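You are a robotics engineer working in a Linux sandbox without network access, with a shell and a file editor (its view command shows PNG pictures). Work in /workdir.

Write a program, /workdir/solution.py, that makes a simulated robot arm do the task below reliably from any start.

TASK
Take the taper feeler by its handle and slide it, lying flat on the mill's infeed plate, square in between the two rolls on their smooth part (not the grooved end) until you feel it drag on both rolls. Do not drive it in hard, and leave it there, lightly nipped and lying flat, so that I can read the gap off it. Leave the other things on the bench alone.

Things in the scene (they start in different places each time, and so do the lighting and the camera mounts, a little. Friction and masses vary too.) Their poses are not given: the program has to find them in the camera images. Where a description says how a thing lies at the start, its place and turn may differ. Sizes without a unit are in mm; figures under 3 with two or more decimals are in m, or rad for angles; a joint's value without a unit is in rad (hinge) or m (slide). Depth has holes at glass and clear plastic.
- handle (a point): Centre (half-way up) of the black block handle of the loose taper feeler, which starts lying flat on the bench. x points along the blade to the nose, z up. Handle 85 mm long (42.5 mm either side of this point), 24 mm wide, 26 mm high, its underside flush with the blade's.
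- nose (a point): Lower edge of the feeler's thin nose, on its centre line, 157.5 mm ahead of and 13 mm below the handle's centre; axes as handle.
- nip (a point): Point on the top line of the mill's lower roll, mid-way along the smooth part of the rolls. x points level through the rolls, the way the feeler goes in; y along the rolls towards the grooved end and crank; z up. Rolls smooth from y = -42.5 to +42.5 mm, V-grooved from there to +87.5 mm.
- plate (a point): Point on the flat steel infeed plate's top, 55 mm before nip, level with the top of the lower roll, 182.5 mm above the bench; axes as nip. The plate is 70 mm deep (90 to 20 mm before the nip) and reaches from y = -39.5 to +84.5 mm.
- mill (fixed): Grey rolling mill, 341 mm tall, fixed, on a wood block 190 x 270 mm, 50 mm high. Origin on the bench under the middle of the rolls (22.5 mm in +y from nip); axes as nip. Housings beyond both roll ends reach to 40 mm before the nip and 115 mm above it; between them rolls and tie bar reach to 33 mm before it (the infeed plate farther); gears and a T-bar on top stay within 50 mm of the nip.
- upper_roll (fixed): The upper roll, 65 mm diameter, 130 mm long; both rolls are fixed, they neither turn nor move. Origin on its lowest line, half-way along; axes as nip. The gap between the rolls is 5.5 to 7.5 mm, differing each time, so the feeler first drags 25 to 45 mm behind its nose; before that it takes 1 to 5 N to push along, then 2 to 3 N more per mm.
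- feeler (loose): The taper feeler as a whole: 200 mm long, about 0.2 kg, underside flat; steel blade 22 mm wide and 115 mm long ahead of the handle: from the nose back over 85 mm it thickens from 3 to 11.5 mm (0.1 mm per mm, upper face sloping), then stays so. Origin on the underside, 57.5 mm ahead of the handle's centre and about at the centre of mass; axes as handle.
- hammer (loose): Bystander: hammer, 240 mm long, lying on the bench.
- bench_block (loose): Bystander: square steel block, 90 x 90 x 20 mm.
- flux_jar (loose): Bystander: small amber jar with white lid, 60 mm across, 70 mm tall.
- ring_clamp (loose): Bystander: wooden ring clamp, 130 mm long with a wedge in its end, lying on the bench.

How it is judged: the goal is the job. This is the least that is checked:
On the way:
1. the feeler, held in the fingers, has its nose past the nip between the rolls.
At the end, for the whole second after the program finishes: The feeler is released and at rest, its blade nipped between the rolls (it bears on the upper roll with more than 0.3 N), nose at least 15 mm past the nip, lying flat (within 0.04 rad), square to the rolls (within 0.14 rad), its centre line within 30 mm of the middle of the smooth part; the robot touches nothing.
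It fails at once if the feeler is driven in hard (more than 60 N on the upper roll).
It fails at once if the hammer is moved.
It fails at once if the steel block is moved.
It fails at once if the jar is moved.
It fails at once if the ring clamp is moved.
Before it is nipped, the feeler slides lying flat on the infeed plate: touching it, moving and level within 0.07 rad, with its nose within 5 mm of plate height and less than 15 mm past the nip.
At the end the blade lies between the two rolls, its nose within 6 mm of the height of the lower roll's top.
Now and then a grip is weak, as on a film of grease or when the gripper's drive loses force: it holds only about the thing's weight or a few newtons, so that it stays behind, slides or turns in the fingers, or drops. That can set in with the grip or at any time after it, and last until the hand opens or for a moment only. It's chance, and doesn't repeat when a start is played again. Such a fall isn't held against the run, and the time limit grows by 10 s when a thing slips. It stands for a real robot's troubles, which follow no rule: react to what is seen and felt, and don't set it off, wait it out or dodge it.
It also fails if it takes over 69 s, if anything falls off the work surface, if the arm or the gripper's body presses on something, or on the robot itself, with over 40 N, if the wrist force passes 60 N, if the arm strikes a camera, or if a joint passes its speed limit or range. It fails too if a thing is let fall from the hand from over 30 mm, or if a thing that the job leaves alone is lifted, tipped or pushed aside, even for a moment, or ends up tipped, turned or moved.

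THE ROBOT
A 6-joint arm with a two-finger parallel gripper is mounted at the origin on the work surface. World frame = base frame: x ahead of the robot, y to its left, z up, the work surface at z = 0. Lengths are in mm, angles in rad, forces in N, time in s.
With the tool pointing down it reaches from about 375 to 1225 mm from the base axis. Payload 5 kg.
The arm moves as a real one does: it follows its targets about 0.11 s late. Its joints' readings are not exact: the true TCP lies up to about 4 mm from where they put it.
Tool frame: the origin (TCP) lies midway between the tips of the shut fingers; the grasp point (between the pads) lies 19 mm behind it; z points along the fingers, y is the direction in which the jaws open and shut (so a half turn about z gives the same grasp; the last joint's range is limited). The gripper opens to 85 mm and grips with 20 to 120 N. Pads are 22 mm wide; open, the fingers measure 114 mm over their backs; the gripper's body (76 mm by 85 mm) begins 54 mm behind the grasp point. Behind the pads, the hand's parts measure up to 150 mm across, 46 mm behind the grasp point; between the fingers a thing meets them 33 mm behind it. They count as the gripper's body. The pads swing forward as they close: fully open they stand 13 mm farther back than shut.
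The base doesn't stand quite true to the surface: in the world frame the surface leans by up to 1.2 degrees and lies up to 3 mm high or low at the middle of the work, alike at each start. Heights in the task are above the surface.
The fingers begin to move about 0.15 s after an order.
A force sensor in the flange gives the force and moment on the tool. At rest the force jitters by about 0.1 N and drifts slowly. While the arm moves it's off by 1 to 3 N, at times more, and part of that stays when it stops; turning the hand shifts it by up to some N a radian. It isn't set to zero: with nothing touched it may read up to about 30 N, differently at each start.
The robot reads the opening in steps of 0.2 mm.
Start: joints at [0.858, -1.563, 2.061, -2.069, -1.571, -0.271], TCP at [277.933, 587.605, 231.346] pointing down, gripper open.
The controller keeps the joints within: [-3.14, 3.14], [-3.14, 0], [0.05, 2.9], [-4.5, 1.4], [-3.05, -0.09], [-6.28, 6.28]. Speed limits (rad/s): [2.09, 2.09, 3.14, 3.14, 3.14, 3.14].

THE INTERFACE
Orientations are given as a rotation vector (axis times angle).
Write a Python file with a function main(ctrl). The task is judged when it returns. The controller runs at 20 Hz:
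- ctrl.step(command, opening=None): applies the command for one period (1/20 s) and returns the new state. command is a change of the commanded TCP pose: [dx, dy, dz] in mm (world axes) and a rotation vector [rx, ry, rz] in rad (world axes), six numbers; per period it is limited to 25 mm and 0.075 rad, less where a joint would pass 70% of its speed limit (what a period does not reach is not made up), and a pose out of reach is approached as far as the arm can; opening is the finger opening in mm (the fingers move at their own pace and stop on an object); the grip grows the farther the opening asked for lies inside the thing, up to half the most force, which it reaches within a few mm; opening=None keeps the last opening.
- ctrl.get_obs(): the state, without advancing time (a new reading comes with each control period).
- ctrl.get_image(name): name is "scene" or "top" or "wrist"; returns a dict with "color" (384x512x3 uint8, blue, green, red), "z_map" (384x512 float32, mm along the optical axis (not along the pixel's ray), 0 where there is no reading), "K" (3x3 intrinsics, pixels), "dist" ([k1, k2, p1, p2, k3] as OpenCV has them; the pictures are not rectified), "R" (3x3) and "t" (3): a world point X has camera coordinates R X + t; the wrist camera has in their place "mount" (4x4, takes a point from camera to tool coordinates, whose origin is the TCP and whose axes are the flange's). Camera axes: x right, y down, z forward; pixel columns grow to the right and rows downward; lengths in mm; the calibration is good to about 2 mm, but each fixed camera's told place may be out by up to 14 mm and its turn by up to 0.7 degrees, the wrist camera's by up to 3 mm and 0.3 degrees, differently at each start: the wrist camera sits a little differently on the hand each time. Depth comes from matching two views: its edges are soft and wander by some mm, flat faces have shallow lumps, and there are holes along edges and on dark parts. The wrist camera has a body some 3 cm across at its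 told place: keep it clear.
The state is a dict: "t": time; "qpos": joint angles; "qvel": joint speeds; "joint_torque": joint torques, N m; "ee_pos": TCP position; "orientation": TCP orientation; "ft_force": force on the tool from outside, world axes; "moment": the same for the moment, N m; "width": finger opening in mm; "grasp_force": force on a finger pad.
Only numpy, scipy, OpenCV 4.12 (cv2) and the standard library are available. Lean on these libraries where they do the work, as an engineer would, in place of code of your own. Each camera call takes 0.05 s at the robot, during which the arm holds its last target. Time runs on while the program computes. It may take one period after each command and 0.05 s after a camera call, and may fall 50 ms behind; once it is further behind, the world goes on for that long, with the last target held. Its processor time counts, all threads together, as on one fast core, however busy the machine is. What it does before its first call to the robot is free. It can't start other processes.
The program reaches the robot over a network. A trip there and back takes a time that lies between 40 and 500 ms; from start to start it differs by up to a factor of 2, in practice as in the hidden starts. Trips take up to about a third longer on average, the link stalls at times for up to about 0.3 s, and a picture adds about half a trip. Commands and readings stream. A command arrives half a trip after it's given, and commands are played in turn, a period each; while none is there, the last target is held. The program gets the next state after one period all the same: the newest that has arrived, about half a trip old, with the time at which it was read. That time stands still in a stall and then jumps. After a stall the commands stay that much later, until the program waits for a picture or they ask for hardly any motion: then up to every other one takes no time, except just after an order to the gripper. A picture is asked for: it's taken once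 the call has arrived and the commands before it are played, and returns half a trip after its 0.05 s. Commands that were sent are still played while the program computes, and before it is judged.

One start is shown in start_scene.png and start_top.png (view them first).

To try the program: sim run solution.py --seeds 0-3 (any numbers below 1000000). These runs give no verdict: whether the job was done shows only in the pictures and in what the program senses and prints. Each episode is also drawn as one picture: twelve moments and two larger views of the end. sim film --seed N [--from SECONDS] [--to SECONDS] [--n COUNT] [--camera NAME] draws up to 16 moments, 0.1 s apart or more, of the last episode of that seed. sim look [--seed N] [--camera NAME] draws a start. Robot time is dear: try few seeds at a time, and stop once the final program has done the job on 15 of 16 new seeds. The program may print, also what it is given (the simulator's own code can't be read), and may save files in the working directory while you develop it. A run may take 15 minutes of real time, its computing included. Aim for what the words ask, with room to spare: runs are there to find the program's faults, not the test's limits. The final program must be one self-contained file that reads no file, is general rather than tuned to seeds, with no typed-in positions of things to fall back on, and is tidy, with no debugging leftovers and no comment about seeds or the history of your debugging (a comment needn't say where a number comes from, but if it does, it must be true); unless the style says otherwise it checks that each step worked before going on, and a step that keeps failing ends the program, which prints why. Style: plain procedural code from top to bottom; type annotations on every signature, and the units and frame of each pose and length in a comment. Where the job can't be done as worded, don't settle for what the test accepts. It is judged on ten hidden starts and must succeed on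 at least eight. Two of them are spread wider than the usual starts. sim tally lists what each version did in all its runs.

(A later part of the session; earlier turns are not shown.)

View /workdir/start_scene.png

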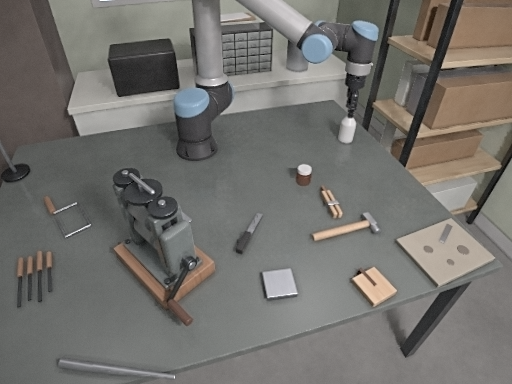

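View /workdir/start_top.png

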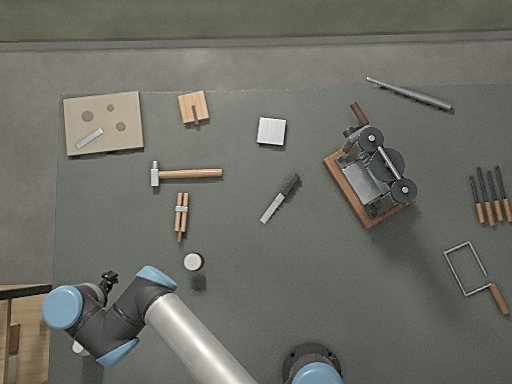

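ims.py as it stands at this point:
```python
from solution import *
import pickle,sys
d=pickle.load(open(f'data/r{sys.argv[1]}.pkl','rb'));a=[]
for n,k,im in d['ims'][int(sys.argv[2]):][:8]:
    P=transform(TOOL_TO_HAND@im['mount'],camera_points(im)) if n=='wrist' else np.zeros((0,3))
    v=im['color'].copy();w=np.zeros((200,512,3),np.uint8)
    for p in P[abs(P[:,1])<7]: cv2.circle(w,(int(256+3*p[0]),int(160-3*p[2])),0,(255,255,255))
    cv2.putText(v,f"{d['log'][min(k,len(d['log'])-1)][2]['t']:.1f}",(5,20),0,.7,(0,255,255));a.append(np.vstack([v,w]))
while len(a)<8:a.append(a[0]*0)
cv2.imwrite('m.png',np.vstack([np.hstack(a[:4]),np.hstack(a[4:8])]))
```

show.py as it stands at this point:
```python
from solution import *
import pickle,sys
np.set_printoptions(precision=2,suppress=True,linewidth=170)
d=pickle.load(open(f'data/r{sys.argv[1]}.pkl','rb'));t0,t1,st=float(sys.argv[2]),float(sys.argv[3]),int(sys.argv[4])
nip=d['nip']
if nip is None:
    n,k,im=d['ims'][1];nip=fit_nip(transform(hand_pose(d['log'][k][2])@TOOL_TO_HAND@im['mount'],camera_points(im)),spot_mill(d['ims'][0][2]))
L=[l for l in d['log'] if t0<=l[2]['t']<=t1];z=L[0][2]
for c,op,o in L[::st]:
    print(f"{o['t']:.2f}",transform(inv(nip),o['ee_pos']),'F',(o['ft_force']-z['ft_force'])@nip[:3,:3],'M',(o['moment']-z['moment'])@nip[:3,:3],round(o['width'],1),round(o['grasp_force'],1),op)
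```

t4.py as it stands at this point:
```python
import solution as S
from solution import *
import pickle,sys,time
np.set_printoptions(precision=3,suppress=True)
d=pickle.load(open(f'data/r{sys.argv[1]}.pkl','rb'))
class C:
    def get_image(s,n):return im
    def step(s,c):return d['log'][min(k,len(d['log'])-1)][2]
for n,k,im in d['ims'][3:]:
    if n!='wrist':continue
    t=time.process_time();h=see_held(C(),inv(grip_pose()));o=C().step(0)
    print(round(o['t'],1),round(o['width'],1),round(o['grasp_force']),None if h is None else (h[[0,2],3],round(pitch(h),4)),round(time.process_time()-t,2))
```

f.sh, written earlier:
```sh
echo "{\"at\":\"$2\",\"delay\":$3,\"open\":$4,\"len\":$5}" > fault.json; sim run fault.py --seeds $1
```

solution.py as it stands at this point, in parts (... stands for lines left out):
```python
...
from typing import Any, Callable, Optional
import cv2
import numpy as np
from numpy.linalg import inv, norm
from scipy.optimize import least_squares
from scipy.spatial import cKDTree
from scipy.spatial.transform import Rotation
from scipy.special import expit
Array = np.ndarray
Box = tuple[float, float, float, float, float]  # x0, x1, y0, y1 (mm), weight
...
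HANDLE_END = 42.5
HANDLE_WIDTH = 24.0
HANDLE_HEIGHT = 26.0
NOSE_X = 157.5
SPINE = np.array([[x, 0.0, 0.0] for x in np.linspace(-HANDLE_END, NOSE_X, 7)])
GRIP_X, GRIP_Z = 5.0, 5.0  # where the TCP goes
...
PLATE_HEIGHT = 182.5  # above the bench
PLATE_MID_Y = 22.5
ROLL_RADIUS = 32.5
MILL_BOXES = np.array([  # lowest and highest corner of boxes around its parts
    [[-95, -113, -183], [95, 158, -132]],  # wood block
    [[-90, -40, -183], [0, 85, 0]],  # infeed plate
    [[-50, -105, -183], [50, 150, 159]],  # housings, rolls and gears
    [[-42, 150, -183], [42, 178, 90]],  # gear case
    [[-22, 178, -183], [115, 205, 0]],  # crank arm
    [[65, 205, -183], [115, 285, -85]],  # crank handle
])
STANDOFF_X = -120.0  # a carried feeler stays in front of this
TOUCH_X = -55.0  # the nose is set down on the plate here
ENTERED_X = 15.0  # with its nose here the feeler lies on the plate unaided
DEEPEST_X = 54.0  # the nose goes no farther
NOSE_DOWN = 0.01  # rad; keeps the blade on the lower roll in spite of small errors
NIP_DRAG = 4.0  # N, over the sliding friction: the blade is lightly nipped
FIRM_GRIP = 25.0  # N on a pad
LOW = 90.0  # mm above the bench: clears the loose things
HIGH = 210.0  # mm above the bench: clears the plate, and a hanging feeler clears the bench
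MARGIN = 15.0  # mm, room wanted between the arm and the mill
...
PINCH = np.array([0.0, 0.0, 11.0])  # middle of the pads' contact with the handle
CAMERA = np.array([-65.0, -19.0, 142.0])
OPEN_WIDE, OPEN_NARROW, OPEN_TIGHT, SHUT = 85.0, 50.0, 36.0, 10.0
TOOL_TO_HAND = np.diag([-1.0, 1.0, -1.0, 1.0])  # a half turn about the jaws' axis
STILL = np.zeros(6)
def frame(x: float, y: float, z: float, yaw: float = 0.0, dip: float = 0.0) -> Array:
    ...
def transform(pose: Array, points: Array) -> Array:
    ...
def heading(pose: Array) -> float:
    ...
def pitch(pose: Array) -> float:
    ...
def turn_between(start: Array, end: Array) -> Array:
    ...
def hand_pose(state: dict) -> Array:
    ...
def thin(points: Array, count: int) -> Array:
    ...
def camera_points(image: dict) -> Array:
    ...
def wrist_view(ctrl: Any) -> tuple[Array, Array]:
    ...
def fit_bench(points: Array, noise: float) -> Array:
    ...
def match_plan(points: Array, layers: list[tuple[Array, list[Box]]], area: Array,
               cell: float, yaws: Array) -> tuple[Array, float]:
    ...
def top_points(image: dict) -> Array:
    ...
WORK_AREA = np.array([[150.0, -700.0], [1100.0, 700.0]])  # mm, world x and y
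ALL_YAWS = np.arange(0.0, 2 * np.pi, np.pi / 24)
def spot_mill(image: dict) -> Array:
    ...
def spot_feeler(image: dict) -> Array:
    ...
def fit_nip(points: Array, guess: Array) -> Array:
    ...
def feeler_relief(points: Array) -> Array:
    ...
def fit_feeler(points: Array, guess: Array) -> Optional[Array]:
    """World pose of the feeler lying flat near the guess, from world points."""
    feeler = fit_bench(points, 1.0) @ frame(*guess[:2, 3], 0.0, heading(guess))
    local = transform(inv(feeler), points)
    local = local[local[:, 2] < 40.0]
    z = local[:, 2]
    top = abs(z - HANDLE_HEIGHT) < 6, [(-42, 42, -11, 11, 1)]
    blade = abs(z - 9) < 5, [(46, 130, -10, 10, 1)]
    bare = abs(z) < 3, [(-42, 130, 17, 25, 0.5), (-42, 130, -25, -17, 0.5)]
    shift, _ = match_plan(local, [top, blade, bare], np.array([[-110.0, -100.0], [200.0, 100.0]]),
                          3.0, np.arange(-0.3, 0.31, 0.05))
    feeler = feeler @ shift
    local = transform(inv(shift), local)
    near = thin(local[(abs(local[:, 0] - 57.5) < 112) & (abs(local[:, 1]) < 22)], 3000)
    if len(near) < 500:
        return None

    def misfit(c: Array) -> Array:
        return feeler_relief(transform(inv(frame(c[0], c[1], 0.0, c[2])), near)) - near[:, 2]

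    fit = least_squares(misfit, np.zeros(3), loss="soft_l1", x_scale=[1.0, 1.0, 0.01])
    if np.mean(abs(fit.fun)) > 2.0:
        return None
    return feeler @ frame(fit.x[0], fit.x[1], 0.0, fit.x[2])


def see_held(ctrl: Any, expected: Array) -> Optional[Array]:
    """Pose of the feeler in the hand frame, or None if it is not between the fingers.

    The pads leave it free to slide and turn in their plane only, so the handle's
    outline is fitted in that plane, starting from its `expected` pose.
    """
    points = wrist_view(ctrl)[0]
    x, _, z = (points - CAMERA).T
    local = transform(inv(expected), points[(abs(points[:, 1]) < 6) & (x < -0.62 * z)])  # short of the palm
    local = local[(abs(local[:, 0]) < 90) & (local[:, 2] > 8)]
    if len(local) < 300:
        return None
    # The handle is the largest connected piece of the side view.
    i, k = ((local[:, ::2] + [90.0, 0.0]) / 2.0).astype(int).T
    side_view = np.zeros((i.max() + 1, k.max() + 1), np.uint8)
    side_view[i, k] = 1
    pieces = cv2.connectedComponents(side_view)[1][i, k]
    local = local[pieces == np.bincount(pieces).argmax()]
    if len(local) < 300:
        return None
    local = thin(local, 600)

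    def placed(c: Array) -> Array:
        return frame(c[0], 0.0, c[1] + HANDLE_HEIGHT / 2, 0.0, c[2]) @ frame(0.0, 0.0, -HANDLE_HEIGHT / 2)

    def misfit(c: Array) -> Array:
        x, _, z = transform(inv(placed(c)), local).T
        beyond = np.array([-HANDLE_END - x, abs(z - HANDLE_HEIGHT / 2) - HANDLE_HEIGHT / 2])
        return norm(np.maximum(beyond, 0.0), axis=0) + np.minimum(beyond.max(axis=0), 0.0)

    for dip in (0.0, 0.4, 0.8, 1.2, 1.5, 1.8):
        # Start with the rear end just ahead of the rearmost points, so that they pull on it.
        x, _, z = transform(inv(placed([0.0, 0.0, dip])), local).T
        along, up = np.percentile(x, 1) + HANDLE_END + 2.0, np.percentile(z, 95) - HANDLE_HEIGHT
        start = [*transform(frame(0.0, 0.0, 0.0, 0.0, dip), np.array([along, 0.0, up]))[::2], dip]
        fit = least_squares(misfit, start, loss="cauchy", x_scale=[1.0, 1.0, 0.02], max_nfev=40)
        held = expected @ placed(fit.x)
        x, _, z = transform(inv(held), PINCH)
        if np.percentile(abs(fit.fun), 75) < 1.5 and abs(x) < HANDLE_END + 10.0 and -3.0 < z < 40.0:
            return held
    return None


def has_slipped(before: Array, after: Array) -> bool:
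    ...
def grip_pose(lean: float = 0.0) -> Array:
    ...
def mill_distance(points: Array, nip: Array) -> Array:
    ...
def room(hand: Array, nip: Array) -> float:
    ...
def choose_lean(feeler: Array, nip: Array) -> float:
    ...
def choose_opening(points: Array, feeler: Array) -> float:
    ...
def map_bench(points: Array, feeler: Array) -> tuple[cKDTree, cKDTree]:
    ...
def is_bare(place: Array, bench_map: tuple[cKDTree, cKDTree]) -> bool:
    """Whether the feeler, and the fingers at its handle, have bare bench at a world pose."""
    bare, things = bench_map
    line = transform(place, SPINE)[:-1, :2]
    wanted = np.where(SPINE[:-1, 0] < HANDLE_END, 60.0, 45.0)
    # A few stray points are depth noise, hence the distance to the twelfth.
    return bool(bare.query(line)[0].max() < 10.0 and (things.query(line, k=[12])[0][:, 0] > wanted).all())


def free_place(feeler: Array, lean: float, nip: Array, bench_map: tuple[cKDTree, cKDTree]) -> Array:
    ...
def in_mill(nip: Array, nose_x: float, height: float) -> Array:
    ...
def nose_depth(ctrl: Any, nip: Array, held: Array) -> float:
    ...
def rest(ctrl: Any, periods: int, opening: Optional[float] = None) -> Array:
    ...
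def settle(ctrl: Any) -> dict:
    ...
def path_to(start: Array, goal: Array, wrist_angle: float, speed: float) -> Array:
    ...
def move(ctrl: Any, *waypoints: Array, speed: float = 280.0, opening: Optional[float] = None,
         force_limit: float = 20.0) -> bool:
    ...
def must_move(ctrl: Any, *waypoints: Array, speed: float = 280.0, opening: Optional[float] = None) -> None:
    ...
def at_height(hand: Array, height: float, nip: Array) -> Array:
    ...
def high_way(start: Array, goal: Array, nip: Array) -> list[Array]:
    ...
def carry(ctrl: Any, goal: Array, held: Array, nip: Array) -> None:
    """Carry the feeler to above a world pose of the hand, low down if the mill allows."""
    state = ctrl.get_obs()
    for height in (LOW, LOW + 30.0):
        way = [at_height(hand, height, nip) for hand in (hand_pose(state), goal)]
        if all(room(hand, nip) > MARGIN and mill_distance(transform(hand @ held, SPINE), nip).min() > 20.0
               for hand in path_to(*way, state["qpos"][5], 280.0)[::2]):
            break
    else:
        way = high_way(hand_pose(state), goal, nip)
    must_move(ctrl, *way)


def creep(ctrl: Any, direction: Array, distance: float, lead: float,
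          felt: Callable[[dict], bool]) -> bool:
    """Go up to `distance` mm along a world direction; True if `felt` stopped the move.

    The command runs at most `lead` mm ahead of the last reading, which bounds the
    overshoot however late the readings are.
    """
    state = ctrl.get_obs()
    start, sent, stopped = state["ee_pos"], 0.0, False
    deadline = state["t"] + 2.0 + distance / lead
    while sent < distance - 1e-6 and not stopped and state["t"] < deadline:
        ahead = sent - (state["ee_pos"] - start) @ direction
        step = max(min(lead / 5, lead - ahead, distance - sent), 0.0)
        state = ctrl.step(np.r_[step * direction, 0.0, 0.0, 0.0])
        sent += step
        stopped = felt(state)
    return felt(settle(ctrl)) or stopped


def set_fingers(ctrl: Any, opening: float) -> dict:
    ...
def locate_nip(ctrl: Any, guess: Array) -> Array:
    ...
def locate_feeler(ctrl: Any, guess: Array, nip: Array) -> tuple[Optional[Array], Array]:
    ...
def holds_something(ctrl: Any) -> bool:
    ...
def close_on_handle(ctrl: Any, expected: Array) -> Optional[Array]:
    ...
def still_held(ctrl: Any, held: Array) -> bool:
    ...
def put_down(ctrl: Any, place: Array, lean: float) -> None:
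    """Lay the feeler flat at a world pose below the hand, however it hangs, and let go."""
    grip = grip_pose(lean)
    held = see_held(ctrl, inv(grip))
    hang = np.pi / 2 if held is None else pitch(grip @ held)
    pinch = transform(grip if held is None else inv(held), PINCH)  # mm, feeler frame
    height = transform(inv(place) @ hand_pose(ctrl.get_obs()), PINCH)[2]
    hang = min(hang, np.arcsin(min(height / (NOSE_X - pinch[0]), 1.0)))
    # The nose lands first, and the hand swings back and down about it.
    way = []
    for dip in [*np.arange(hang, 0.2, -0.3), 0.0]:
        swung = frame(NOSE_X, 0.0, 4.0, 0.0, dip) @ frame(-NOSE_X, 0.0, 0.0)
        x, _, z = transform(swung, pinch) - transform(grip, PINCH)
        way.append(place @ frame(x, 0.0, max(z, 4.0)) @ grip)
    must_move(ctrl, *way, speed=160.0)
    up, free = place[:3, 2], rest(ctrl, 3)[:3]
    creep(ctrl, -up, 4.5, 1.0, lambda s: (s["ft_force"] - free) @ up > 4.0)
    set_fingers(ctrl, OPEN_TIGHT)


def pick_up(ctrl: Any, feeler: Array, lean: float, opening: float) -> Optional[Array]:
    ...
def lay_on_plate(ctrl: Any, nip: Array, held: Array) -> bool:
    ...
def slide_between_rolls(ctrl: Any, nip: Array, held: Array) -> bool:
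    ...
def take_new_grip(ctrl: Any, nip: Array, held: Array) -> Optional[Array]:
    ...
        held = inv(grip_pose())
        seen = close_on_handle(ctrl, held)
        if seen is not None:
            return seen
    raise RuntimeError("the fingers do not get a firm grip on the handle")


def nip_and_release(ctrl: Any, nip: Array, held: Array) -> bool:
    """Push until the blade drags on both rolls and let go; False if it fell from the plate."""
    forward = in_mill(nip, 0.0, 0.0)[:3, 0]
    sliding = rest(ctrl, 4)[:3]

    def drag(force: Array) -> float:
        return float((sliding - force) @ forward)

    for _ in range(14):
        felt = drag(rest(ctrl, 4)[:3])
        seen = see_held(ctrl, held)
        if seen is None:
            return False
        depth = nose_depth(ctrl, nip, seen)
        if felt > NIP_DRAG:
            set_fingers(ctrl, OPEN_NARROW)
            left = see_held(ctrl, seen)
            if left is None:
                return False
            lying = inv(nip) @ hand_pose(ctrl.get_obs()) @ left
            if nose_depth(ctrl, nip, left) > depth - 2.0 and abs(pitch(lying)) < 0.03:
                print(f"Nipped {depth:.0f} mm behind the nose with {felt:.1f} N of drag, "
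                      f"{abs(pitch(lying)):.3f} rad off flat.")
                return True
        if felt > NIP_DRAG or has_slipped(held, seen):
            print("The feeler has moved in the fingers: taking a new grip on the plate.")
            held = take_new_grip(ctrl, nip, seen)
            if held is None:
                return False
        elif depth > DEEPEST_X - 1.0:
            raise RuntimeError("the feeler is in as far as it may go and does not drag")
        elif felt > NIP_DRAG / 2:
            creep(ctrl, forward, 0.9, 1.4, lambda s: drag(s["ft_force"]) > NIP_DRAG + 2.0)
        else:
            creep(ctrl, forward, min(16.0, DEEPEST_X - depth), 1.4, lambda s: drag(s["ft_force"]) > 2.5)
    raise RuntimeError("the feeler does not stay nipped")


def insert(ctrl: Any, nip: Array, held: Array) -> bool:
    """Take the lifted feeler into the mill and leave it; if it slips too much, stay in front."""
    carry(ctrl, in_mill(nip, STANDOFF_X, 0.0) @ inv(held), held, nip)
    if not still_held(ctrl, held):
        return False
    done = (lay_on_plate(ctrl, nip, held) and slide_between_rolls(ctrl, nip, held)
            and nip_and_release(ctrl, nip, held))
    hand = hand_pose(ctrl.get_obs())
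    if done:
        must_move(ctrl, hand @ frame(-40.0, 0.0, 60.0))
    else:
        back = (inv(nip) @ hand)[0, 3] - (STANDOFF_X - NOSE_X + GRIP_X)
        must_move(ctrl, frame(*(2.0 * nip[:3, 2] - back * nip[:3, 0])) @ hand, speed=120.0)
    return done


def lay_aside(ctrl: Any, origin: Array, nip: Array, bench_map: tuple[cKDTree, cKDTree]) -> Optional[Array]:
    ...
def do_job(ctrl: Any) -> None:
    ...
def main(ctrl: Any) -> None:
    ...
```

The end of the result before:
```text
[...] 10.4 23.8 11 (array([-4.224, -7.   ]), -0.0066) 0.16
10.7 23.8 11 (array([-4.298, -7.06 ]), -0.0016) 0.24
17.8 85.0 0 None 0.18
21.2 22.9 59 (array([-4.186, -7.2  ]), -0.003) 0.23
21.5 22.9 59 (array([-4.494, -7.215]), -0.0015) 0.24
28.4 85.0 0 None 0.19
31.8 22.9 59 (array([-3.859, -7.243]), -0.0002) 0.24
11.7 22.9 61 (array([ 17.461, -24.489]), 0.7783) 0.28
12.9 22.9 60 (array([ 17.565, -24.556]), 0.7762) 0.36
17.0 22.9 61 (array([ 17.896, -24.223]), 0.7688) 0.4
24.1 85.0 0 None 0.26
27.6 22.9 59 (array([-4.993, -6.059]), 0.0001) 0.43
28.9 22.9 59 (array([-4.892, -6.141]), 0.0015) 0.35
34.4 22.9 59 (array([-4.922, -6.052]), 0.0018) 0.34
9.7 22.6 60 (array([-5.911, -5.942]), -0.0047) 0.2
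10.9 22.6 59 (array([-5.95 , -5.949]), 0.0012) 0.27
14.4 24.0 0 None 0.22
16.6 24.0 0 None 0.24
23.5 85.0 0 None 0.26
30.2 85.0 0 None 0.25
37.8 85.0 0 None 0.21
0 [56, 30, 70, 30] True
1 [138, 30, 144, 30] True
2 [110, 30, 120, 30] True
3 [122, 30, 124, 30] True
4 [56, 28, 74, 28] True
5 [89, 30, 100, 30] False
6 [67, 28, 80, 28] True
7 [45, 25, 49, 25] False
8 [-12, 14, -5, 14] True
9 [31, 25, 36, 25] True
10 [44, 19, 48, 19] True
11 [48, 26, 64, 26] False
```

```bash
cd /workdir; python3 ims.py 11 4;python3 show.py 11 14 29 10 | cut -c1-110
```

View /workdir/m.png

```text
14.07 [-271.71    0.15   32.65] F [0. 0. 0.] M [0. 0. 0.] 24.0 0.0 24.0
14.85 [-271.68    0.41   21.44] F [0.04 0.48 1.25] M [-0.01  0.01 -0.  ] 24.0 0.0 24.0
15.35 [-272.06    0.31  -79.76] F [ 0.14 -0.36 -1.04] M [ 0.08  0.02 -0.  ] 24.0 0.0 24.0
15.85 [-272.49   -0.15 -163.29] F [-1.12  0.02  0.17] M [-0.02  0.06  0.  ] 24.0 0.0 24.0
16.35 [-272.5    -0.01 -173.51] F [-0.35 -0.48 -0.16] M [-0.01  0.03 -0.  ] 24.0 0.0 24.0
16.85 [-272.5    -0.01 -174.36] F [ 0.13 -0.23 -0.  ] M [-0.01  0.04  0.01] 24.0 0.0 24.0
17.35 [-272.5   -0.  -175.8] F [-0.23 -0.27  0.21] M [-0.    0.04 -0.01] 24.0 0.0 24.0
17.85 [-272.5    -0.01 -177.34] F [-0.63 -0.19 -0.49] M [ 0.    0.04 -0.01] 24.0 0.0 24.0
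18.35 [-272.5    -0.   -178.01] F [-0.49 -0.43  0.31] M [-0.    0.04  0.  ] 24.0 0.0 None
18.85 [-272.5   -0.  -178. ] F [-0.46 -0.35  0.35] M [-0.    0.04 -0.  ] 36.0 0.0 None
19.35 [-272.41   -0.05 -143.81] F [-0.93  0.27  0.26] M [ 0.01  0.04 -0.01] 36.0 0.0 None
19.85 [-272.44   -0.24 -138.  ] F [-0.57 -0.35 -1.06] M [ 0.01  0.02 -0.  ] 36.0 0.0 85.0
20.35 [-270.35   -0.04  -67.58] F [-1.38 -0.76 -0.62] M [0.   0.02 0.  ] 84.8 0.0 85.0
20.85 [-267.46    0.32   31.04] F [-0.58  0.27  0.78] M [ 0.01  0.04 -0.01] 85.0 0.0 None
21.66 [-267.69    0.29   32.3 ] F [-0.46 -0.54 -0.34] M [-0.08 -0.    0.  ] 85.0 0.0 50.0
22.16 [-297.11   77.78  -19.69] F [ 0.08 -1.29  0.47] M [-0.05  0.02 -0.04] 50.0 0.0 50.0
22.66 [-349.98  214.24 -113.13] F [ 2.21  1.5  -1.25] M [ 0.15  0.04 -0.15] 50.0 0.0 50.0
23.16 [-363.48  248.78 -136.74] F [1.52 0.09 0.1 ] M [ 0.03 -0.01 -0.17] 50.0 0.0 None
23.66 [-363.47  248.99 -147.28] F [2.66 0.61 1.27] M [ 0.05 -0.01 -0.19] 50.0 0.0 None
24.16 [-363.5   248.79 -176.59] F [1.4  0.78 0.13] M [ 0.05 -0.01 -0.17] 50.0 0.0 None
24.66 [-363.5   248.91 -176.64] F [1.51 0.66 0.23] M [ 0.04 -0.   -0.17] 38.0 0.0 None
25.16 [-363.5   248.91 -176.64] F [1.4  0.59 0.18] M [ 0.04  0.   -0.18] 10.0 0.0 None
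25.66 [-363.51  248.75 -175.52] F [ 2.24  0.51 -0.37] M [ 0.04 -0.01 -0.18] 36.0 0.0 None
26.16 [-363.42  248.93 -137.21] F [ 1.62  0.09 -0.09] M [ 0.02 -0.01 -0.17] 36.0 0.0 None
26.66 [-363.34  248.21 -131.99] F [ 2.74  1.22 -0.36] M [ 0.05 -0.03 -0.19] 40.6 0.0 85.0
27.16 [-361.95  245.71  -21.05] F [ 2.26 -0.32 -0.6 ] M [ 0.03 -0.02 -0.17] 85.0 0.0 85.0
27.66 [-361.28  243.99   33.33] F [ 1.83  0.35 -0.65] M [ 0.03 -0.02 -0.18] 85.0 0.0 None
28.45 [-358.87  239.59   24.42] F [0.99 0.59 1.26] M [ 0.11  0.04 -0.18] 73.9 0.0 36.0
28.95 [-329.99  183.85  -86.92] F [ 2.65  0.66 -0.53] M [ 0.01 -0.04 -0.17] 36.0 0.0 36.0
```

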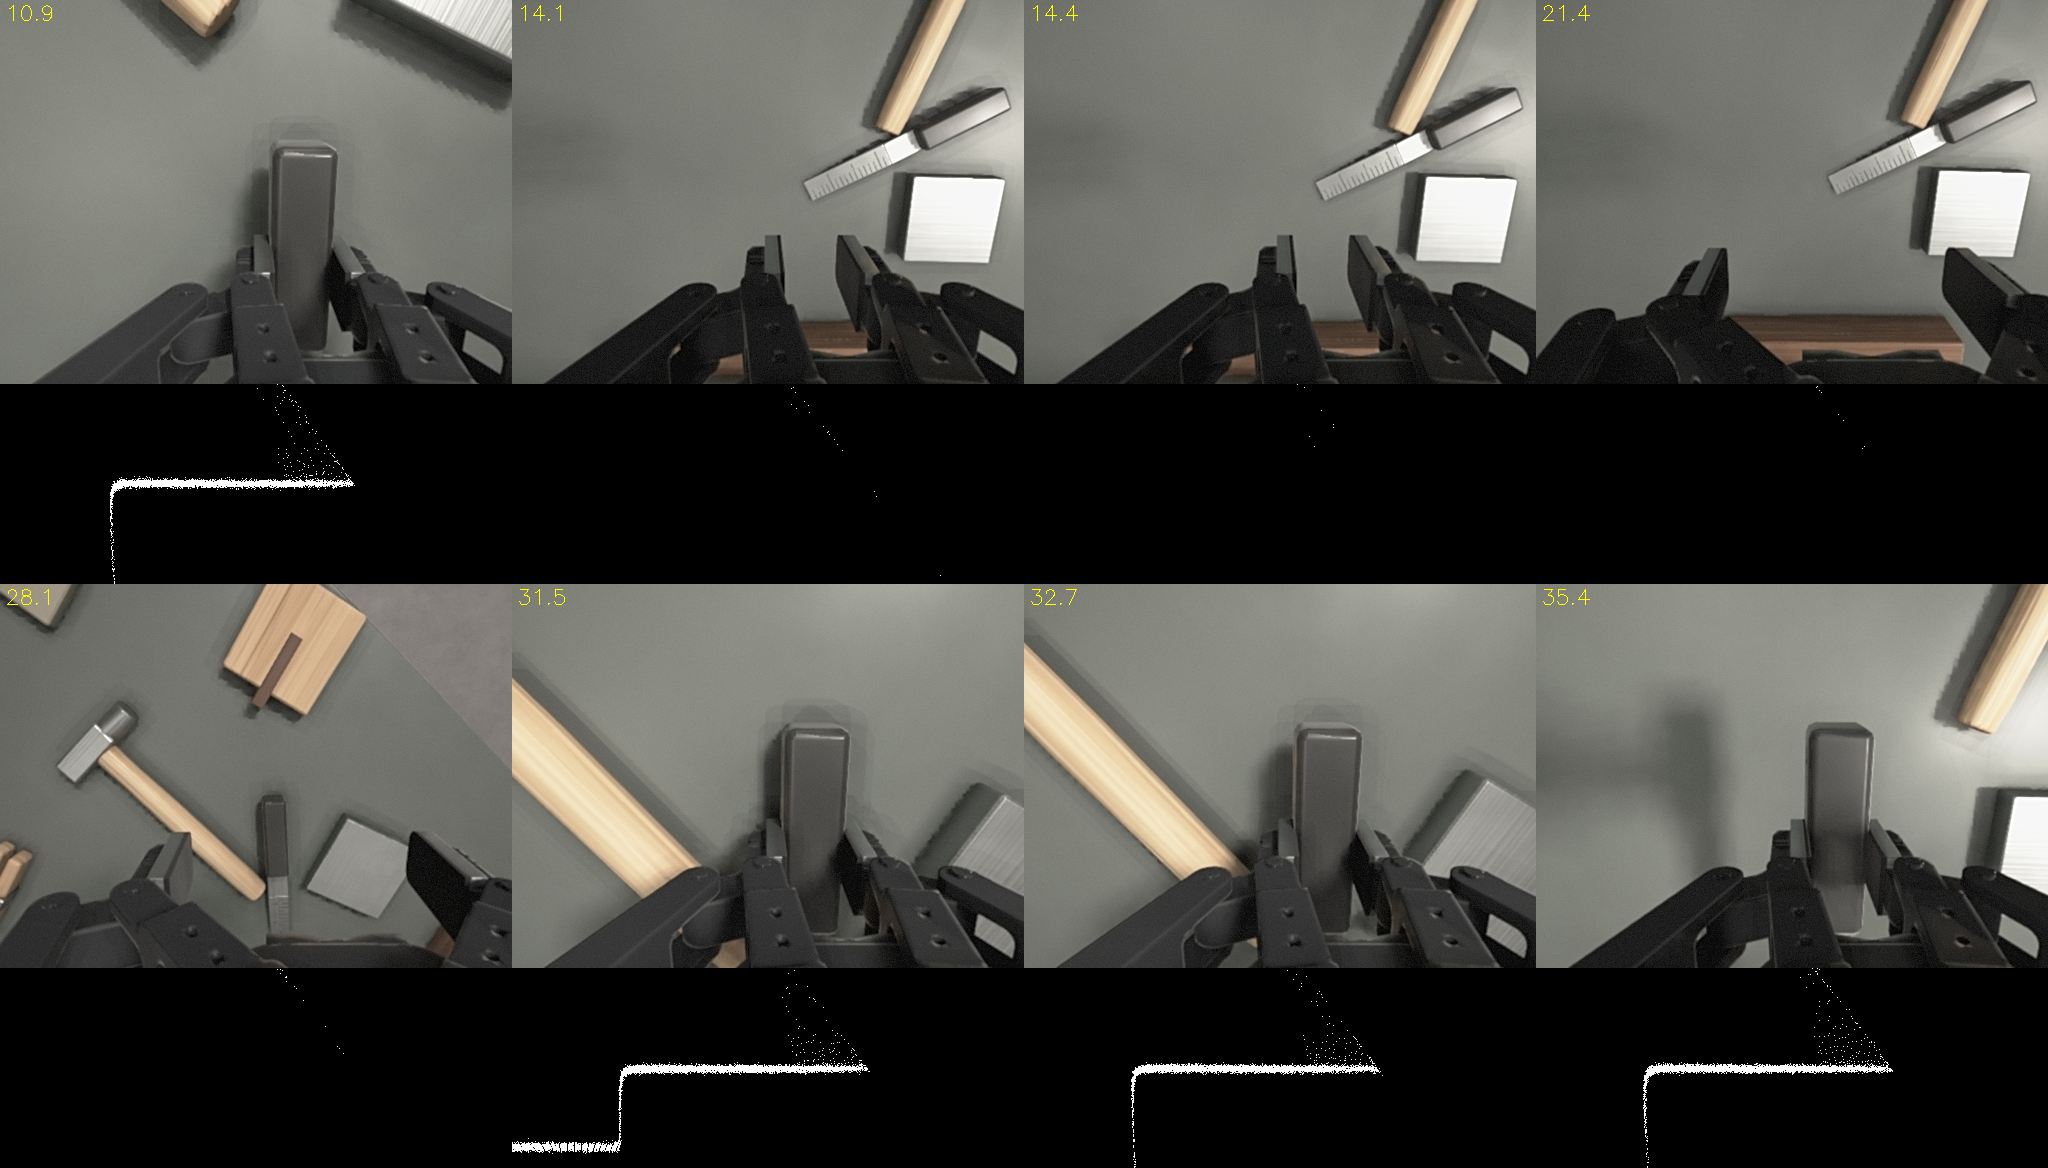

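```bash
cd /workdir; python3 - <<'E'
s=open('solution.py').read()
def between(a,b,new):
    global s
    i=s.index(a);j=s.index(b,i);s=s[:i]+new+s[j:]
between("    if np.mean(abs(fit.fun)) > 2.0","def see_held",'''    shift = frame(fit.x[0], fit.x[1], 0.0, fit.x[2])
    x, y, _ = transform(inv(shift), near).T
    for start, end in ((-36.0, 0.0), (0.0, 36.0), (50.0, 80.0), (80.0, 110.0)):
        errors = abs(fit.fun[(x > start) & (x < end) & (abs(y) < 7)])
        if len(errors) < 30 or np.median(errors) > 2.0:
            return None
    return feeler @ shift


''')
between('    state = ctrl.get_obs()\n    for height in','def creep','''    state = ctrl.get_obs()
    way = [at_height(hand, LOW, nip) for hand in (hand_pose(state), goal)]
    if any(room(hand, nip) < MARGIN or mill_distance(transform(hand @ held, SPINE), nip).min() < MARGIN
           for hand in path_to(*way, state["qpos"][5], 280.0)[::2]):
        way = high_way(hand_pose(state), goal, nip)
    must_move(ctrl, *way)


''')
open('solution.py','w').write(s)
E
sh f.sh 8 lay_on_plate 10 23.9 9999; sh f.sh 9 insert 20 23.9 9999; sh f.sh 10 slide_between_rolls 20 23.95 9999
```

```text
seed 8: ran (26.71 s, 0.52 s of it while the program computed)
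  peaks (forces smoothed over 0.04 s; joint_speed as a share of its limit): {'wrist_N': 18.81, 'joint_speed': 0.51}
  printed:
    FAULT at 15.775
    19.2 The feeler has slipped on the way: starting again from the bench.
    25.2 Stopped: the arm met something on its way or cannot reach.
    record 13
seed 8 drawn, picture: /workdir/pics/film_28_8.png
1 run
seed 9: ran (65.3 s, 0.54 s of it while the program computed)
  peaks (forces smoothed over 0.04 s; joint_speed as a share of its limit): {'wrist_N': 13.3, 'joint_speed': 0.67}
  printed:
    FAULT at 13.475
    16.7 The feeler has slipped on the way: starting again from the bench.
    33.5 The grip did not hold: gripping again.
    62.8 Nipped 44 mm behind the nose with 11.3 N of drag, 0.004 rad off flat.
    record 14
seed 9 drawn, picture: /workdir/pics/film_29_9.png
1 run
seed 10: ran (40.88 s, 0.45 s of it while the program computed)
  peaks (forces smoothed over 0.04 s; joint_speed as a share of its limit): {'wrist_N': 7.98, 'joint_speed': 0.52}
  printed:
    FAULT at 23.8333
    38.2 Nipped 38 mm behind the nose with 6.7 N of drag, 0.001 rad off flat.
    record 15
seed 10 drawn, picture: /workdir/pics/film_30_10.png
1 run
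```

```bash
cd /workdir; python3 t4.py 13; python3 show.py 13 15.5 26 4 | cut -c1-110; python3 t4.py 14;python3 t4.py 15; sim film --seed 8 --from 15.8 --to 25.2 --n 16 --camera scene;  sim film --seed 9 --from 13.5 --to 34 --n 16 --camera scene
```

View /workdir/pics/part_4_8.png

View /workdir/pics/part_5_9.png

```text
10.3 22.6 60 (array([-4.201, -6.094]), 0.0027) 0.23
11.7 22.6 59 (array([-4.141, -6.057]), 0.001) 0.34
15.3 22.6 59 (array([-4.182, -6.038]), 0.0014) 0.35
17.6 24.0 5 (array([-23.896,   9.011]), 1.4119) 0.53
18.0 24.0 5 (array([-23.764,   9.002]), 1.4074) 0.59
22.5 24.0 5 (array([-24.099,   8.941]), 1.4136) 0.53
15.53 [-273.26    0.01  -87.5 ] F [0. 0. 0.] M [0. 0. 0.] 22.6 59.5 None
15.72 [-273.36   -0.23  -78.55] F [ 0.22  0.24 -0.77] M [-0.01  0.02 -0.  ] 22.6 59.5 None
15.93 [-273.21    0.07  -45.43] F [ 0.33  0.32 -0.84] M [-0.    0.02  0.  ] 22.6 59.5 23.9
16.12 [-273.07    0.31   -4.64] F [-0.95  0.06  0.31] M [-0.01  0.01 -0.01] 22.6 59.5 23.9
16.32 [-273.01    0.35   19.89] F [0.22 0.01 1.75] M [-0.01 -0.11 -0.01] 24.0 3.7 23.9
16.52 [-265.14    0.08   21.23] F [-2.62 -0.15 -0.06] M [-0.02  0.28 -0.01] 24.0 4.8 23.9
16.73 [-238.62    0.16   16.79] F [-1.41  0.5   0.78] M [-0.01 -0.09 -0.01] 24.0 4.9 23.9
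16.93 [-213.94    0.08   12.59] F [0.35 0.22 0.71] M [-0.01 -0.3  -0.01] 24.0 4.9 23.9
17.12 [-208.36    0.02   11.63] F [-1.11  0.68  0.39] M [-0.02 -0.14 -0.  ] 24.0 4.9 23.9
18.04 [-208.24    0.03   11.62] F [-1.09  0.26  0.24] M [-0.02 -0.12 -0.01] 24.0 4.9 23.9
18.24 [-208.24    0.03   11.63] F [-0.96  0.33  0.36] M [-0.01 -0.12  0.  ] 24.0 4.9 23.9
18.44 [-212.25    0.06   11.78] F [ 1.29 -0.14  0.21] M [-0.01 -0.3   0.  ] 24.0 4.9 23.9
18.64 [-235.04    0.13   12.47] F [ 0.37  0.87 -0.23] M [-0.01 -0.15 -0.01] 24.0 4.9 23.9
18.84 [-262.32    0.08   13.3 ] F [-1.28  0.29  0.71] M [-0.01  0.04 -0.01] 24.0 4.9 23.9
19.04 [-272.12    0.01   13.6 ] F [ 0.01 -0.32  0.19] M [-0.01 -0.08  0.01] 24.0 4.9 23.9
19.24 [-272.49    0.02   13.63] F [-0.18 -0.28  0.32] M [-0.   -0.12 -0.  ] 24.0 4.9 23.9
19.44 [-272.48    0.02   13.63] F [-0.1  -0.1   0.13] M [ 0.   -0.12  0.  ] 24.0 4.9 23.9
19.64 [-272.54   -0.09   19.1 ] F [-0.98  0.16 -0.21] M [-0.   -0.11 -0.01] 24.0 4.9 23.9
19.84 [-272.4     0.14   30.75] F [-0.87 -0.39  0.7 ] M [-0.   -0.11 -0.  ] 24.0 4.9 23.9
20.04 [-271.52    1.27   32.48] F [-1.31 -0.26  0.21] M [-0.03 -0.09 -0.02] 24.0 4.9 23.9
20.24 [-267.61    6.27   32.51] F [ 0.01  0.46 -0.57] M [-0.01 -0.1   0.  ] 24.0 4.9 23.9
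20.44 [-260.77   15.01   32.52] F [-2.4  -0.04 -0.18] M [ 0.03 -0.12  0.  ] 24.0 4.9 23.9
20.64 [-251.66   26.67   32.53] F [-0.93  1.86  0.22] M [ 0.09 -0.14  0.01] 24.0 4.9 23.9
20.84 [-241.12   40.14   32.53] F [-1.05  3.38  0.13] M [ 0.15 -0.15  0.03] 24.0 4.9 23.9
21.04 [-230.13   54.19   32.54] F [-3.33  2.48 -0.32] M [ 0.21 -0.13  0.03] 24.0 4.9 23.9
21.24 [-219.73   67.5    32.53] F [-2.3   5.03  0.33] M [ 0.26 -0.11  0.04] 24.0 4.9 23.9
21.44 [-210.86   78.83   32.52] F [-3.8   4.94  0.3 ] M [ 0.3  -0.07  0.03] 24.0 4.9 23.9
21.64 [-204.38   87.12   32.5 ] F [-5.08  4.58 -0.22] M [ 0.32 -0.05  0.03] 24.0 4.9 23.9
21.84 [-200.88   91.6    32.53] F [-5.69  4.75  0.18] M [ 0.32 -0.03  0.03] 24.0 4.9 23.9
22.04 [-200.22   92.44   32.49] F [-5.02  3.97  0.39] M [ 0.3  -0.02  0.01] 24.0 4.9 23.9
22.60 [-200.21   92.46   32.5 ] F [-5.17  3.97  0.61] M [ 0.31 -0.01  0.02] 24.0 4.9 23.9
22.80 [-200.34   92.87   32.34] F [-4.52  3.12  0.97] M [ 0.18 -0.04  0.02] 24.0 4.9 23.9
23.00 [-203.45  105.82   26.7 ] F [-5.14  4.08 -0.26] M [ 0.2  -0.05  0.02] 24.0 4.9 23.9
23.20 [-211.28  137.56   12.6 ] F [-5.19  4.52  0.43] M [ 0.23 -0.03  0.02] 24.0 4.9 23.9
23.40 [-221.92  180.06   -6.48] F [-4.92  4.77  0.8 ] M [0.34 0.01 0.01] 24.0 4.9 23.9
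23.60 [-231.5   217.81  -23.62] F [-6.58  4.98  0.08] M [0.44 0.04 0.02] 24.0 4.9 23.9
23.80 [-236.6   237.66  -32.66] F [-5.06  6.49  0.26] M [0.48 0.05 0.02] 24.0 4.9 23.9
24.00 [-235.52  233.56  -34.78] F [-5.12  4.56  0.31] M [0.4  0.04 0.01] 24.0 4.9 23.9
24.20 [-230.32  213.19  -37.94] F [-5.6   4.19  0.09] M [ 0.26 -0.02  0.03] 24.0 4.9 23.9
24.40 [-226.14  197.57  -39.98] F [-5.81  4.24  7.17] M [0.11 0.2  0.03] 24.0 5.6 23.9
24.60 [-223.77  190.08  -42.63] F [-6.36  3.35 19.69] M [-0.49  0.52  0.04] 24.0 9.1 23.9
24.80 [-219.18  170.98  -52.42] F [-4.72  3.23  5.49] M [ 0.08 -0.1   0.02] 24.0 4.2 23.9
25.00 [-216.2   157.47  -59.5 ] F [-4.65  5.21  2.92] M [ 0.17 -0.11  0.02] 24.0 3.6 23.9
25.20 [-215.96  156.8   -59.82] F [-5.19  5.04  2.42] M [0.28 0.02 0.03] 24.0 3.5 23.9
11.4 22.6 59 (array([-4.271, -6.79 ]), -0.0007) 0.22
12.5 22.6 59 (array([-4.232, -6.799]), 0.0032) 0.35
16.7 24.0 3 (array([-16.445,  -6.618]), 0.6049) 0.81
21.2 24.0 4 (array([-24.703,   1.196]), 1.2052) 0.43
29.7 85.0 0 None 0.16
33.1 23.8 16 (array([-3.938, -6.656]), 0.0002) 0.33
36.0 85.0 0 None 0.27
39.4 22.6 59 (array([-3.702, -6.86 ]), -0.0003) 0.32
40.5 22.6 59 (array([-3.863, -6.849]), 0.0042) 0.37
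44.8 22.6 59 (array([-4.002, -6.809]), 0.0025) 0.33
46.9 22.6 59 (array([-3.892, -6.791]), 0.0034) 0.3
49.5 22.6 59 (array([-3.503, -6.818]), -0.0042) 0.3
54.0 22.6 59 (array([-3.663, -6.78 ]), -0.0054) 0.3
54.6 22.6 59 (array([-3.516, -6.807]), -0.0056) 0.29
58.5 22.6 59 (array([-3.589, -6.846]), -0.0049) 0.32
62.0 22.6 60 (array([-3.479, -6.871]), -0.0064) 0.3
62.8 50.0 0 (array([-4.237, -7.081]), -0.0057) 0.32
11.4 22.9 60 (array([-4.578, -5.899]), -0.0002) 0.16
12.7 22.9 59 (array([-4.647, -5.874]), -0.0018) 0.26
17.0 22.9 59 (array([-4.573, -5.849]), 0.0002) 0.3
19.3 22.9 59 (array([-4.495, -5.877]), 0.0015) 0.29
22.9 22.9 59 (array([-4.346, -5.793]), -0.0063) 0.37
28.6 24.0 5 (array([-4.453, -5.634]), -0.002) 0.34
29.4 24.0 5 (array([-4.622, -5.674]), -0.0021) 0.32
34.4 24.0 5 (array([-4.441, -5.626]), -0.0051) 0.3
37.3 24.0 5 (array([-4.452, -5.652]), -0.0065) 0.35
38.2 50.0 0 (array([-5.037, -6.655]), -0.0077) 0.35
picture: /workdir/pics/part_4_8.png
picture: /workdir/pics/part_5_9.png
```

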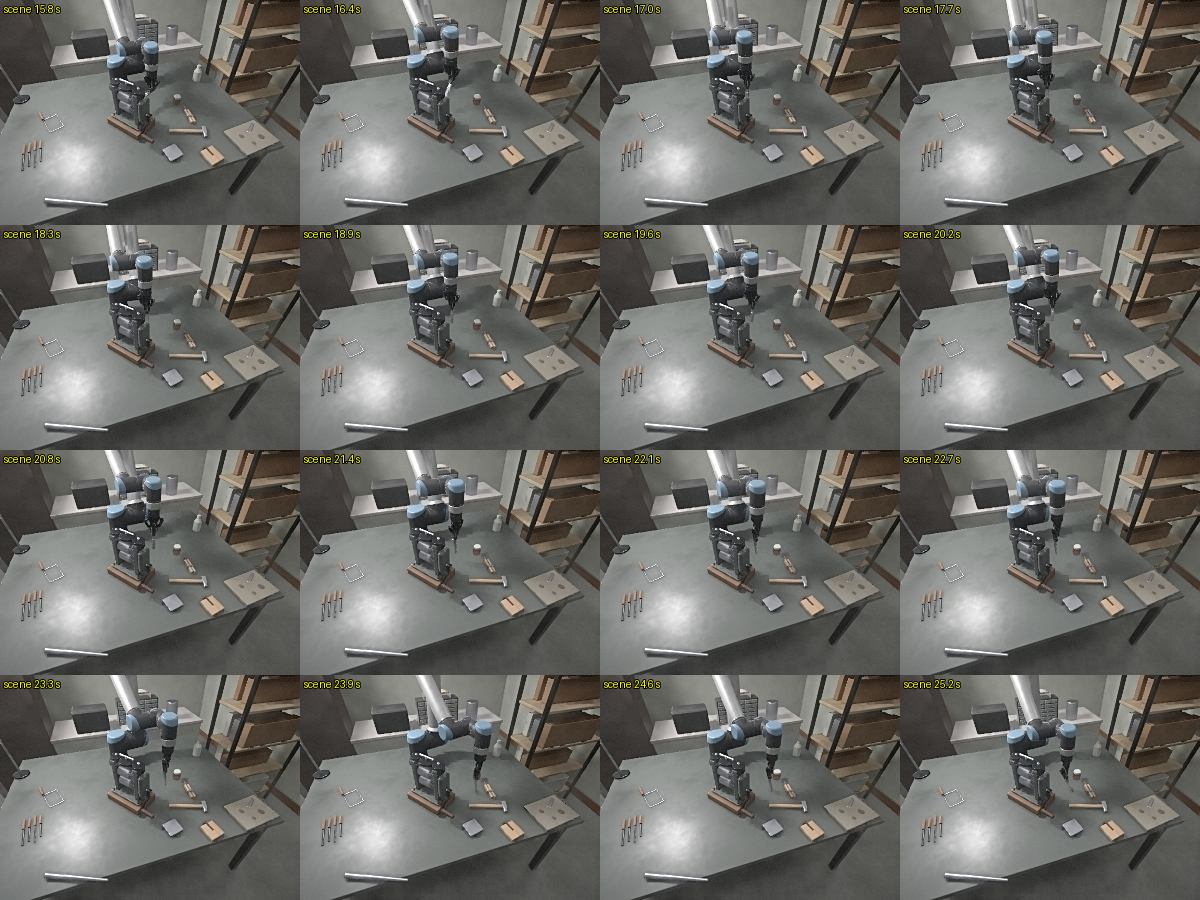

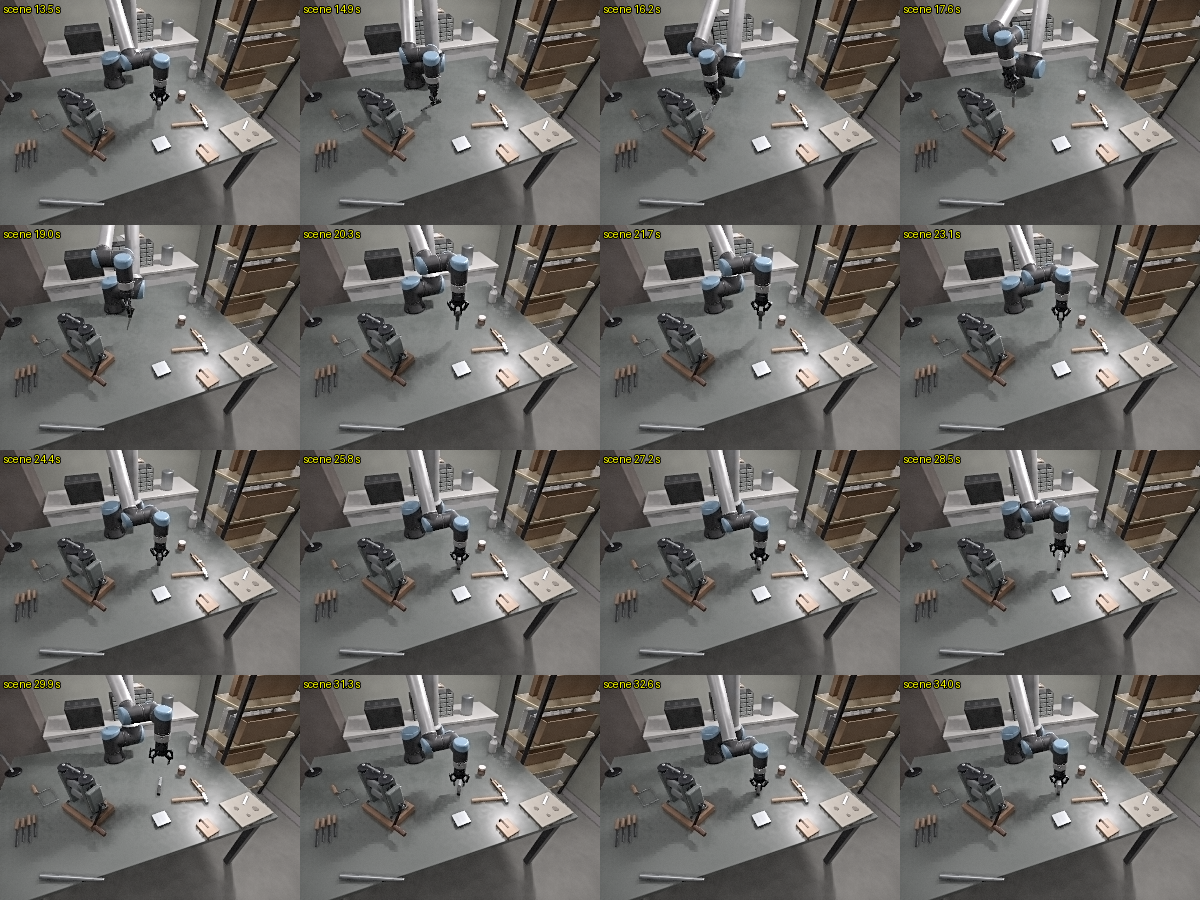

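```bash
cd /workdir; python3 - <<'E'
from solution import *
import pickle
np.set_printoptions(precision=2,suppress=True,linewidth=150)
d=pickle.load(open('data/r14.pkl','rb'));top=d['ims'][0][2];r=spot_mill(top)
n,k,im=d['ims'][1];n=fit_nip(transform(hand_pose(d['log'][k][2])@TOOL_TO_HAND@im['mount'],camera_points(im)),r)
E=frame(*(n-r)[:2,3],0);f=E@spot_feeler(top);b,t=map_bench(transform(E,top_points(top)),f)
line=transform(n@frame(STANDOFF_X-NOSE_X,0,-182),SPINE)[:,:2];print(line.T,b.query(line)[0],t.query(line,k=[12])[0].T,t.query(line,k=[40])[0].T)
L=[l for l in d['log'] if 60<l[2]['t']<61.9];s=0
for c,op,o in L:
    s+=c[:3]@n[:3,0];print(round(o['t'],2),round(s,2),round((o['ee_pos']-L[0][2]['ee_pos'])@n[:3,0],2),((o['ft_force']-L[0][2]['ft_force'])@n[:3,:3]),((o['moment']-L[0][2]['moment'])@n[:3,1]).round(2))
E
```

```text
[[ 330.44  350.16  369.88  389.61  409.33  429.05  448.77]
 [ -11.48  -38.35  -65.22  -92.09 -118.97 -145.84 -172.71]] [1.15 1.49 0.37 1.05 1.47 1.89 2.1 ] [[60.21 42.35 53.25 58.   39.85 37.76 23.09]] [[156.46 127.69 110.62 114.86  88.1   56.48  28.01]]
60.05 0.28 0.0 [0. 0. 0.] 0.0
60.1 0.56 0.25 [ 0.15 -0.33 -0.1 ] 0.01
60.15 0.83 0.51 [ 0.25 -0.09  0.12] 0.0
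60.2 1.09 0.77 [ 0.61 -0.18  0.05] 0.0
60.25 1.35 1.05 [ 0.95 -0.24  0.55] 0.0
60.29 1.63 1.28 [ 1.05 -0.4   0.89] -0.0
60.35 1.86 1.6 [ 0.92 -0.41  0.49] 0.0
60.4 2.14 1.86 [ 0.71 -0.5   0.75] 0.0
60.45 2.42 2.13 [ 0.87 -0.56  0.67] -0.01
60.5 2.7 2.39 [ 0.67 -0.57  0.35] 0.0
60.55 2.97 2.65 [ 0.56 -0.3   0.61] 0.0
60.6 3.23 2.91 [ 0.42 -0.05  0.59] -0.0
60.65 3.5 3.19 [ 0.59 -0.01  0.46] 0.01
60.69 3.77 3.42 [ 0.59 -0.54  0.43] -0.0
60.75 4.0 3.74 [ 0.64 -0.41  0.53] 0.01
60.8 4.28 4.0 [ 0.43 -0.57  0.72] 0.01
60.85 4.56 4.27 [ 0.48 -0.6   0.67] -0.0
60.89 4.84 4.49 [ 0.36 -0.53  0.81] -0.01
60.95 5.07 4.79 [ 0.47 -0.73  0.97] 0.03
61.0 5.35 5.04 [-0.2  -0.21  0.87] 0.16
61.05 5.62 5.28 [-0.58  0.02  1.26] 0.36
61.1 5.86 5.49 [-1.37 -0.42  1.4 ] 0.57
61.14 6.07 5.66 [-1.9  -0.48  1.52] 0.79
61.2 6.07 5.89 [-3.38 -0.21  1.5 ] 1.2
61.25 6.07 6.07 [-5.57 -0.45  2.69] 1.71
61.3 6.07 6.22 [-7.75 -0.59  4.37] 2.3
61.35 6.07 6.31 [-9.22 -0.81  5.7 ] 2.7
61.39 6.07 6.33 [-10.05  -0.87   6.3 ] 2.94
61.45 6.07 6.33 [-10.49  -0.84   6.52] 3.04
61.5 6.07 6.33 [-10.37  -0.99   6.47] 3.04
61.55 6.07 6.33 [-10.5   -1.     6.22] 3.04
61.6 6.07 6.33 [-10.33  -0.93   6.14] 3.03
61.65 6.07 6.33 [-10.44  -1.05   6.48] 3.03
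61.7 6.07 6.33 [-10.54  -0.79   6.41] 3.03
61.75 6.07 6.33 [-10.23  -0.79   6.34] 3.02
```

```bash
cd /workdir; python3 - <<'E'
s=open('solution.py').read()
def between(a,b,new):
    global s
    i=s.index(a);j=s.index(b,i);s=s[:i]+new+s[j:]
def rep(a,b):
    global s
    assert a in s,a
    s=s.replace(a,b)
rep("60.0, 45.0)","70.0, 50.0)");rep("k=[12]","k=[40]");rep("twelfth","fortieth")
rep("""        way.append(place @ frame(x, 0.0, max(z, 4.0)) @ grip)
    must_move(ctrl, *way, speed=160.0)
""","""        trail = 30.0 if way and dip > 0.7 else 0.0  # a steep feeler wedges unless it is dragged
        way.append(place @ frame(x - trail, 0.0, max(z, 4.0)) @ grip)
    if not move(ctrl, *way, speed=160.0, force_limit=30.0):
        raise RuntimeError("the feeler jams while being laid down")
""")
between("def nip_and_release","def insert",'''def release_in_nip(ctrl: Any, nip: Array, held: Array) -> bool:
    """Let go; True if the feeler stays where it was, lying flat."""
    depth = nose_depth(ctrl, nip, held)
    set_fingers(ctrl, OPEN_NARROW)
    left = see_held(ctrl, held)
    return (left is not None and nose_depth(ctrl, nip, left) > depth - 2.0
            and abs(pitch(inv(nip) @ hand_pose(ctrl.get_obs()) @ left)) < 0.03)


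def nip_and_release(ctrl: Any, nip: Array, held: Array) -> bool:
    """Push until the blade drags on both rolls and let go; False if it fell from the plate."""
    forward, across, _ = in_mill(nip, 0.0, 0.0)[:3, :3].T
    sliding = load = rest(ctrl, 4)
    for _ in range(14):
        drag = (sliding - load)[:3] @ forward
        seen = see_held(ctrl, held)
        if seen is None:
            return False
        depth = nose_depth(ctrl, nip, seen)
        nipped = drag > NIP_DRAG
        if nipped and depth < ENTERED_X + 3.0:
            raise RuntimeError("the feeler is blocked before it is deep enough to be nipped")
        if nipped and release_in_nip(ctrl, nip, seen):
            print(f"Left nipped {depth:.0f} mm behind the nose, after {drag:.1f} N of drag.")
            return True
        if nipped or has_slipped(held, seen):
            print("The feeler has shifted: taking a new grip on the plate.")
            held = take_new_grip(ctrl, nip, seen)
            if held is None:
                return False
        elif depth > DEEPEST_X - 1.0:
            raise RuntimeError("the feeler is in as far as it may go and does not drag")
        else:
            # The moment at the flange shows the first drag sooner than the noisier force does.
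            stroke = 0.7 if drag > NIP_DRAG / 2 else min(16.0, DEEPEST_X - depth)
            creep(ctrl, forward, stroke, 1.4, lambda s: (s["moment"] - load[3:]) @ across > 0.4)
        load = rest(ctrl, 4)
    raise RuntimeError("the feeler does not stay nipped")


''')
open('solution.py','w').write(s)
E
sh f.sh 8 lay_on_plate 10 23.9 9999; sh f.sh 11 slide_between_rolls 30 24.0 9999; sh f.sh 12 lay_on_plate 40 23.97 9999
```

```text
seed 8: ran (59.62 s, 0.49 s of it while the program computed)
  peaks (forces smoothed over 0.04 s; joint_speed as a share of its limit): {'wrist_N': 17.3, 'joint_speed': 0.51}
  printed:
    FAULT at 15.7417
    19.2 The feeler has slipped on the way: starting again from the bench.
    56.9 Left nipped 35 mm behind the nose, after 6.2 N of drag.
    record 16
seed 8 drawn, picture: /workdir/pics/film_31_8.png
1 run
seed 11: ran (49.88 s, 0.65 s of it while the program computed)
  peaks (forces smoothed over 0.04 s; joint_speed as a share of its limit): {'wrist_N': 7.36, 'joint_speed': 0.38}
  printed:
    13.5 The grip did not hold: gripping again.
    23.9 The grip did not hold: gripping again.
    FAULT at 39.875
    47.4 Left nipped 26 mm behind the nose, after 6.0 N of drag.
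    record 17
seed 11 drawn, picture: /workdir/pics/film_32_11.png
1 run
seed 12: ran (40.19 s, 0.55 s of it while the program computed)
  peaks (forces smoothed over 0.04 s; joint_speed as a share of its limit): {'wrist_N': 10.63, 'joint_speed': 0.52}
  printed:
    FAULT at 18.7417
    30.5 The feeler has shifted: taking a new grip on the plate.
    37.6 Left nipped 39 mm behind the nose, after 7.1 N of drag.
    record 18
seed 12 drawn, picture: /workdir/pics/film_33_12.png
1 run
```

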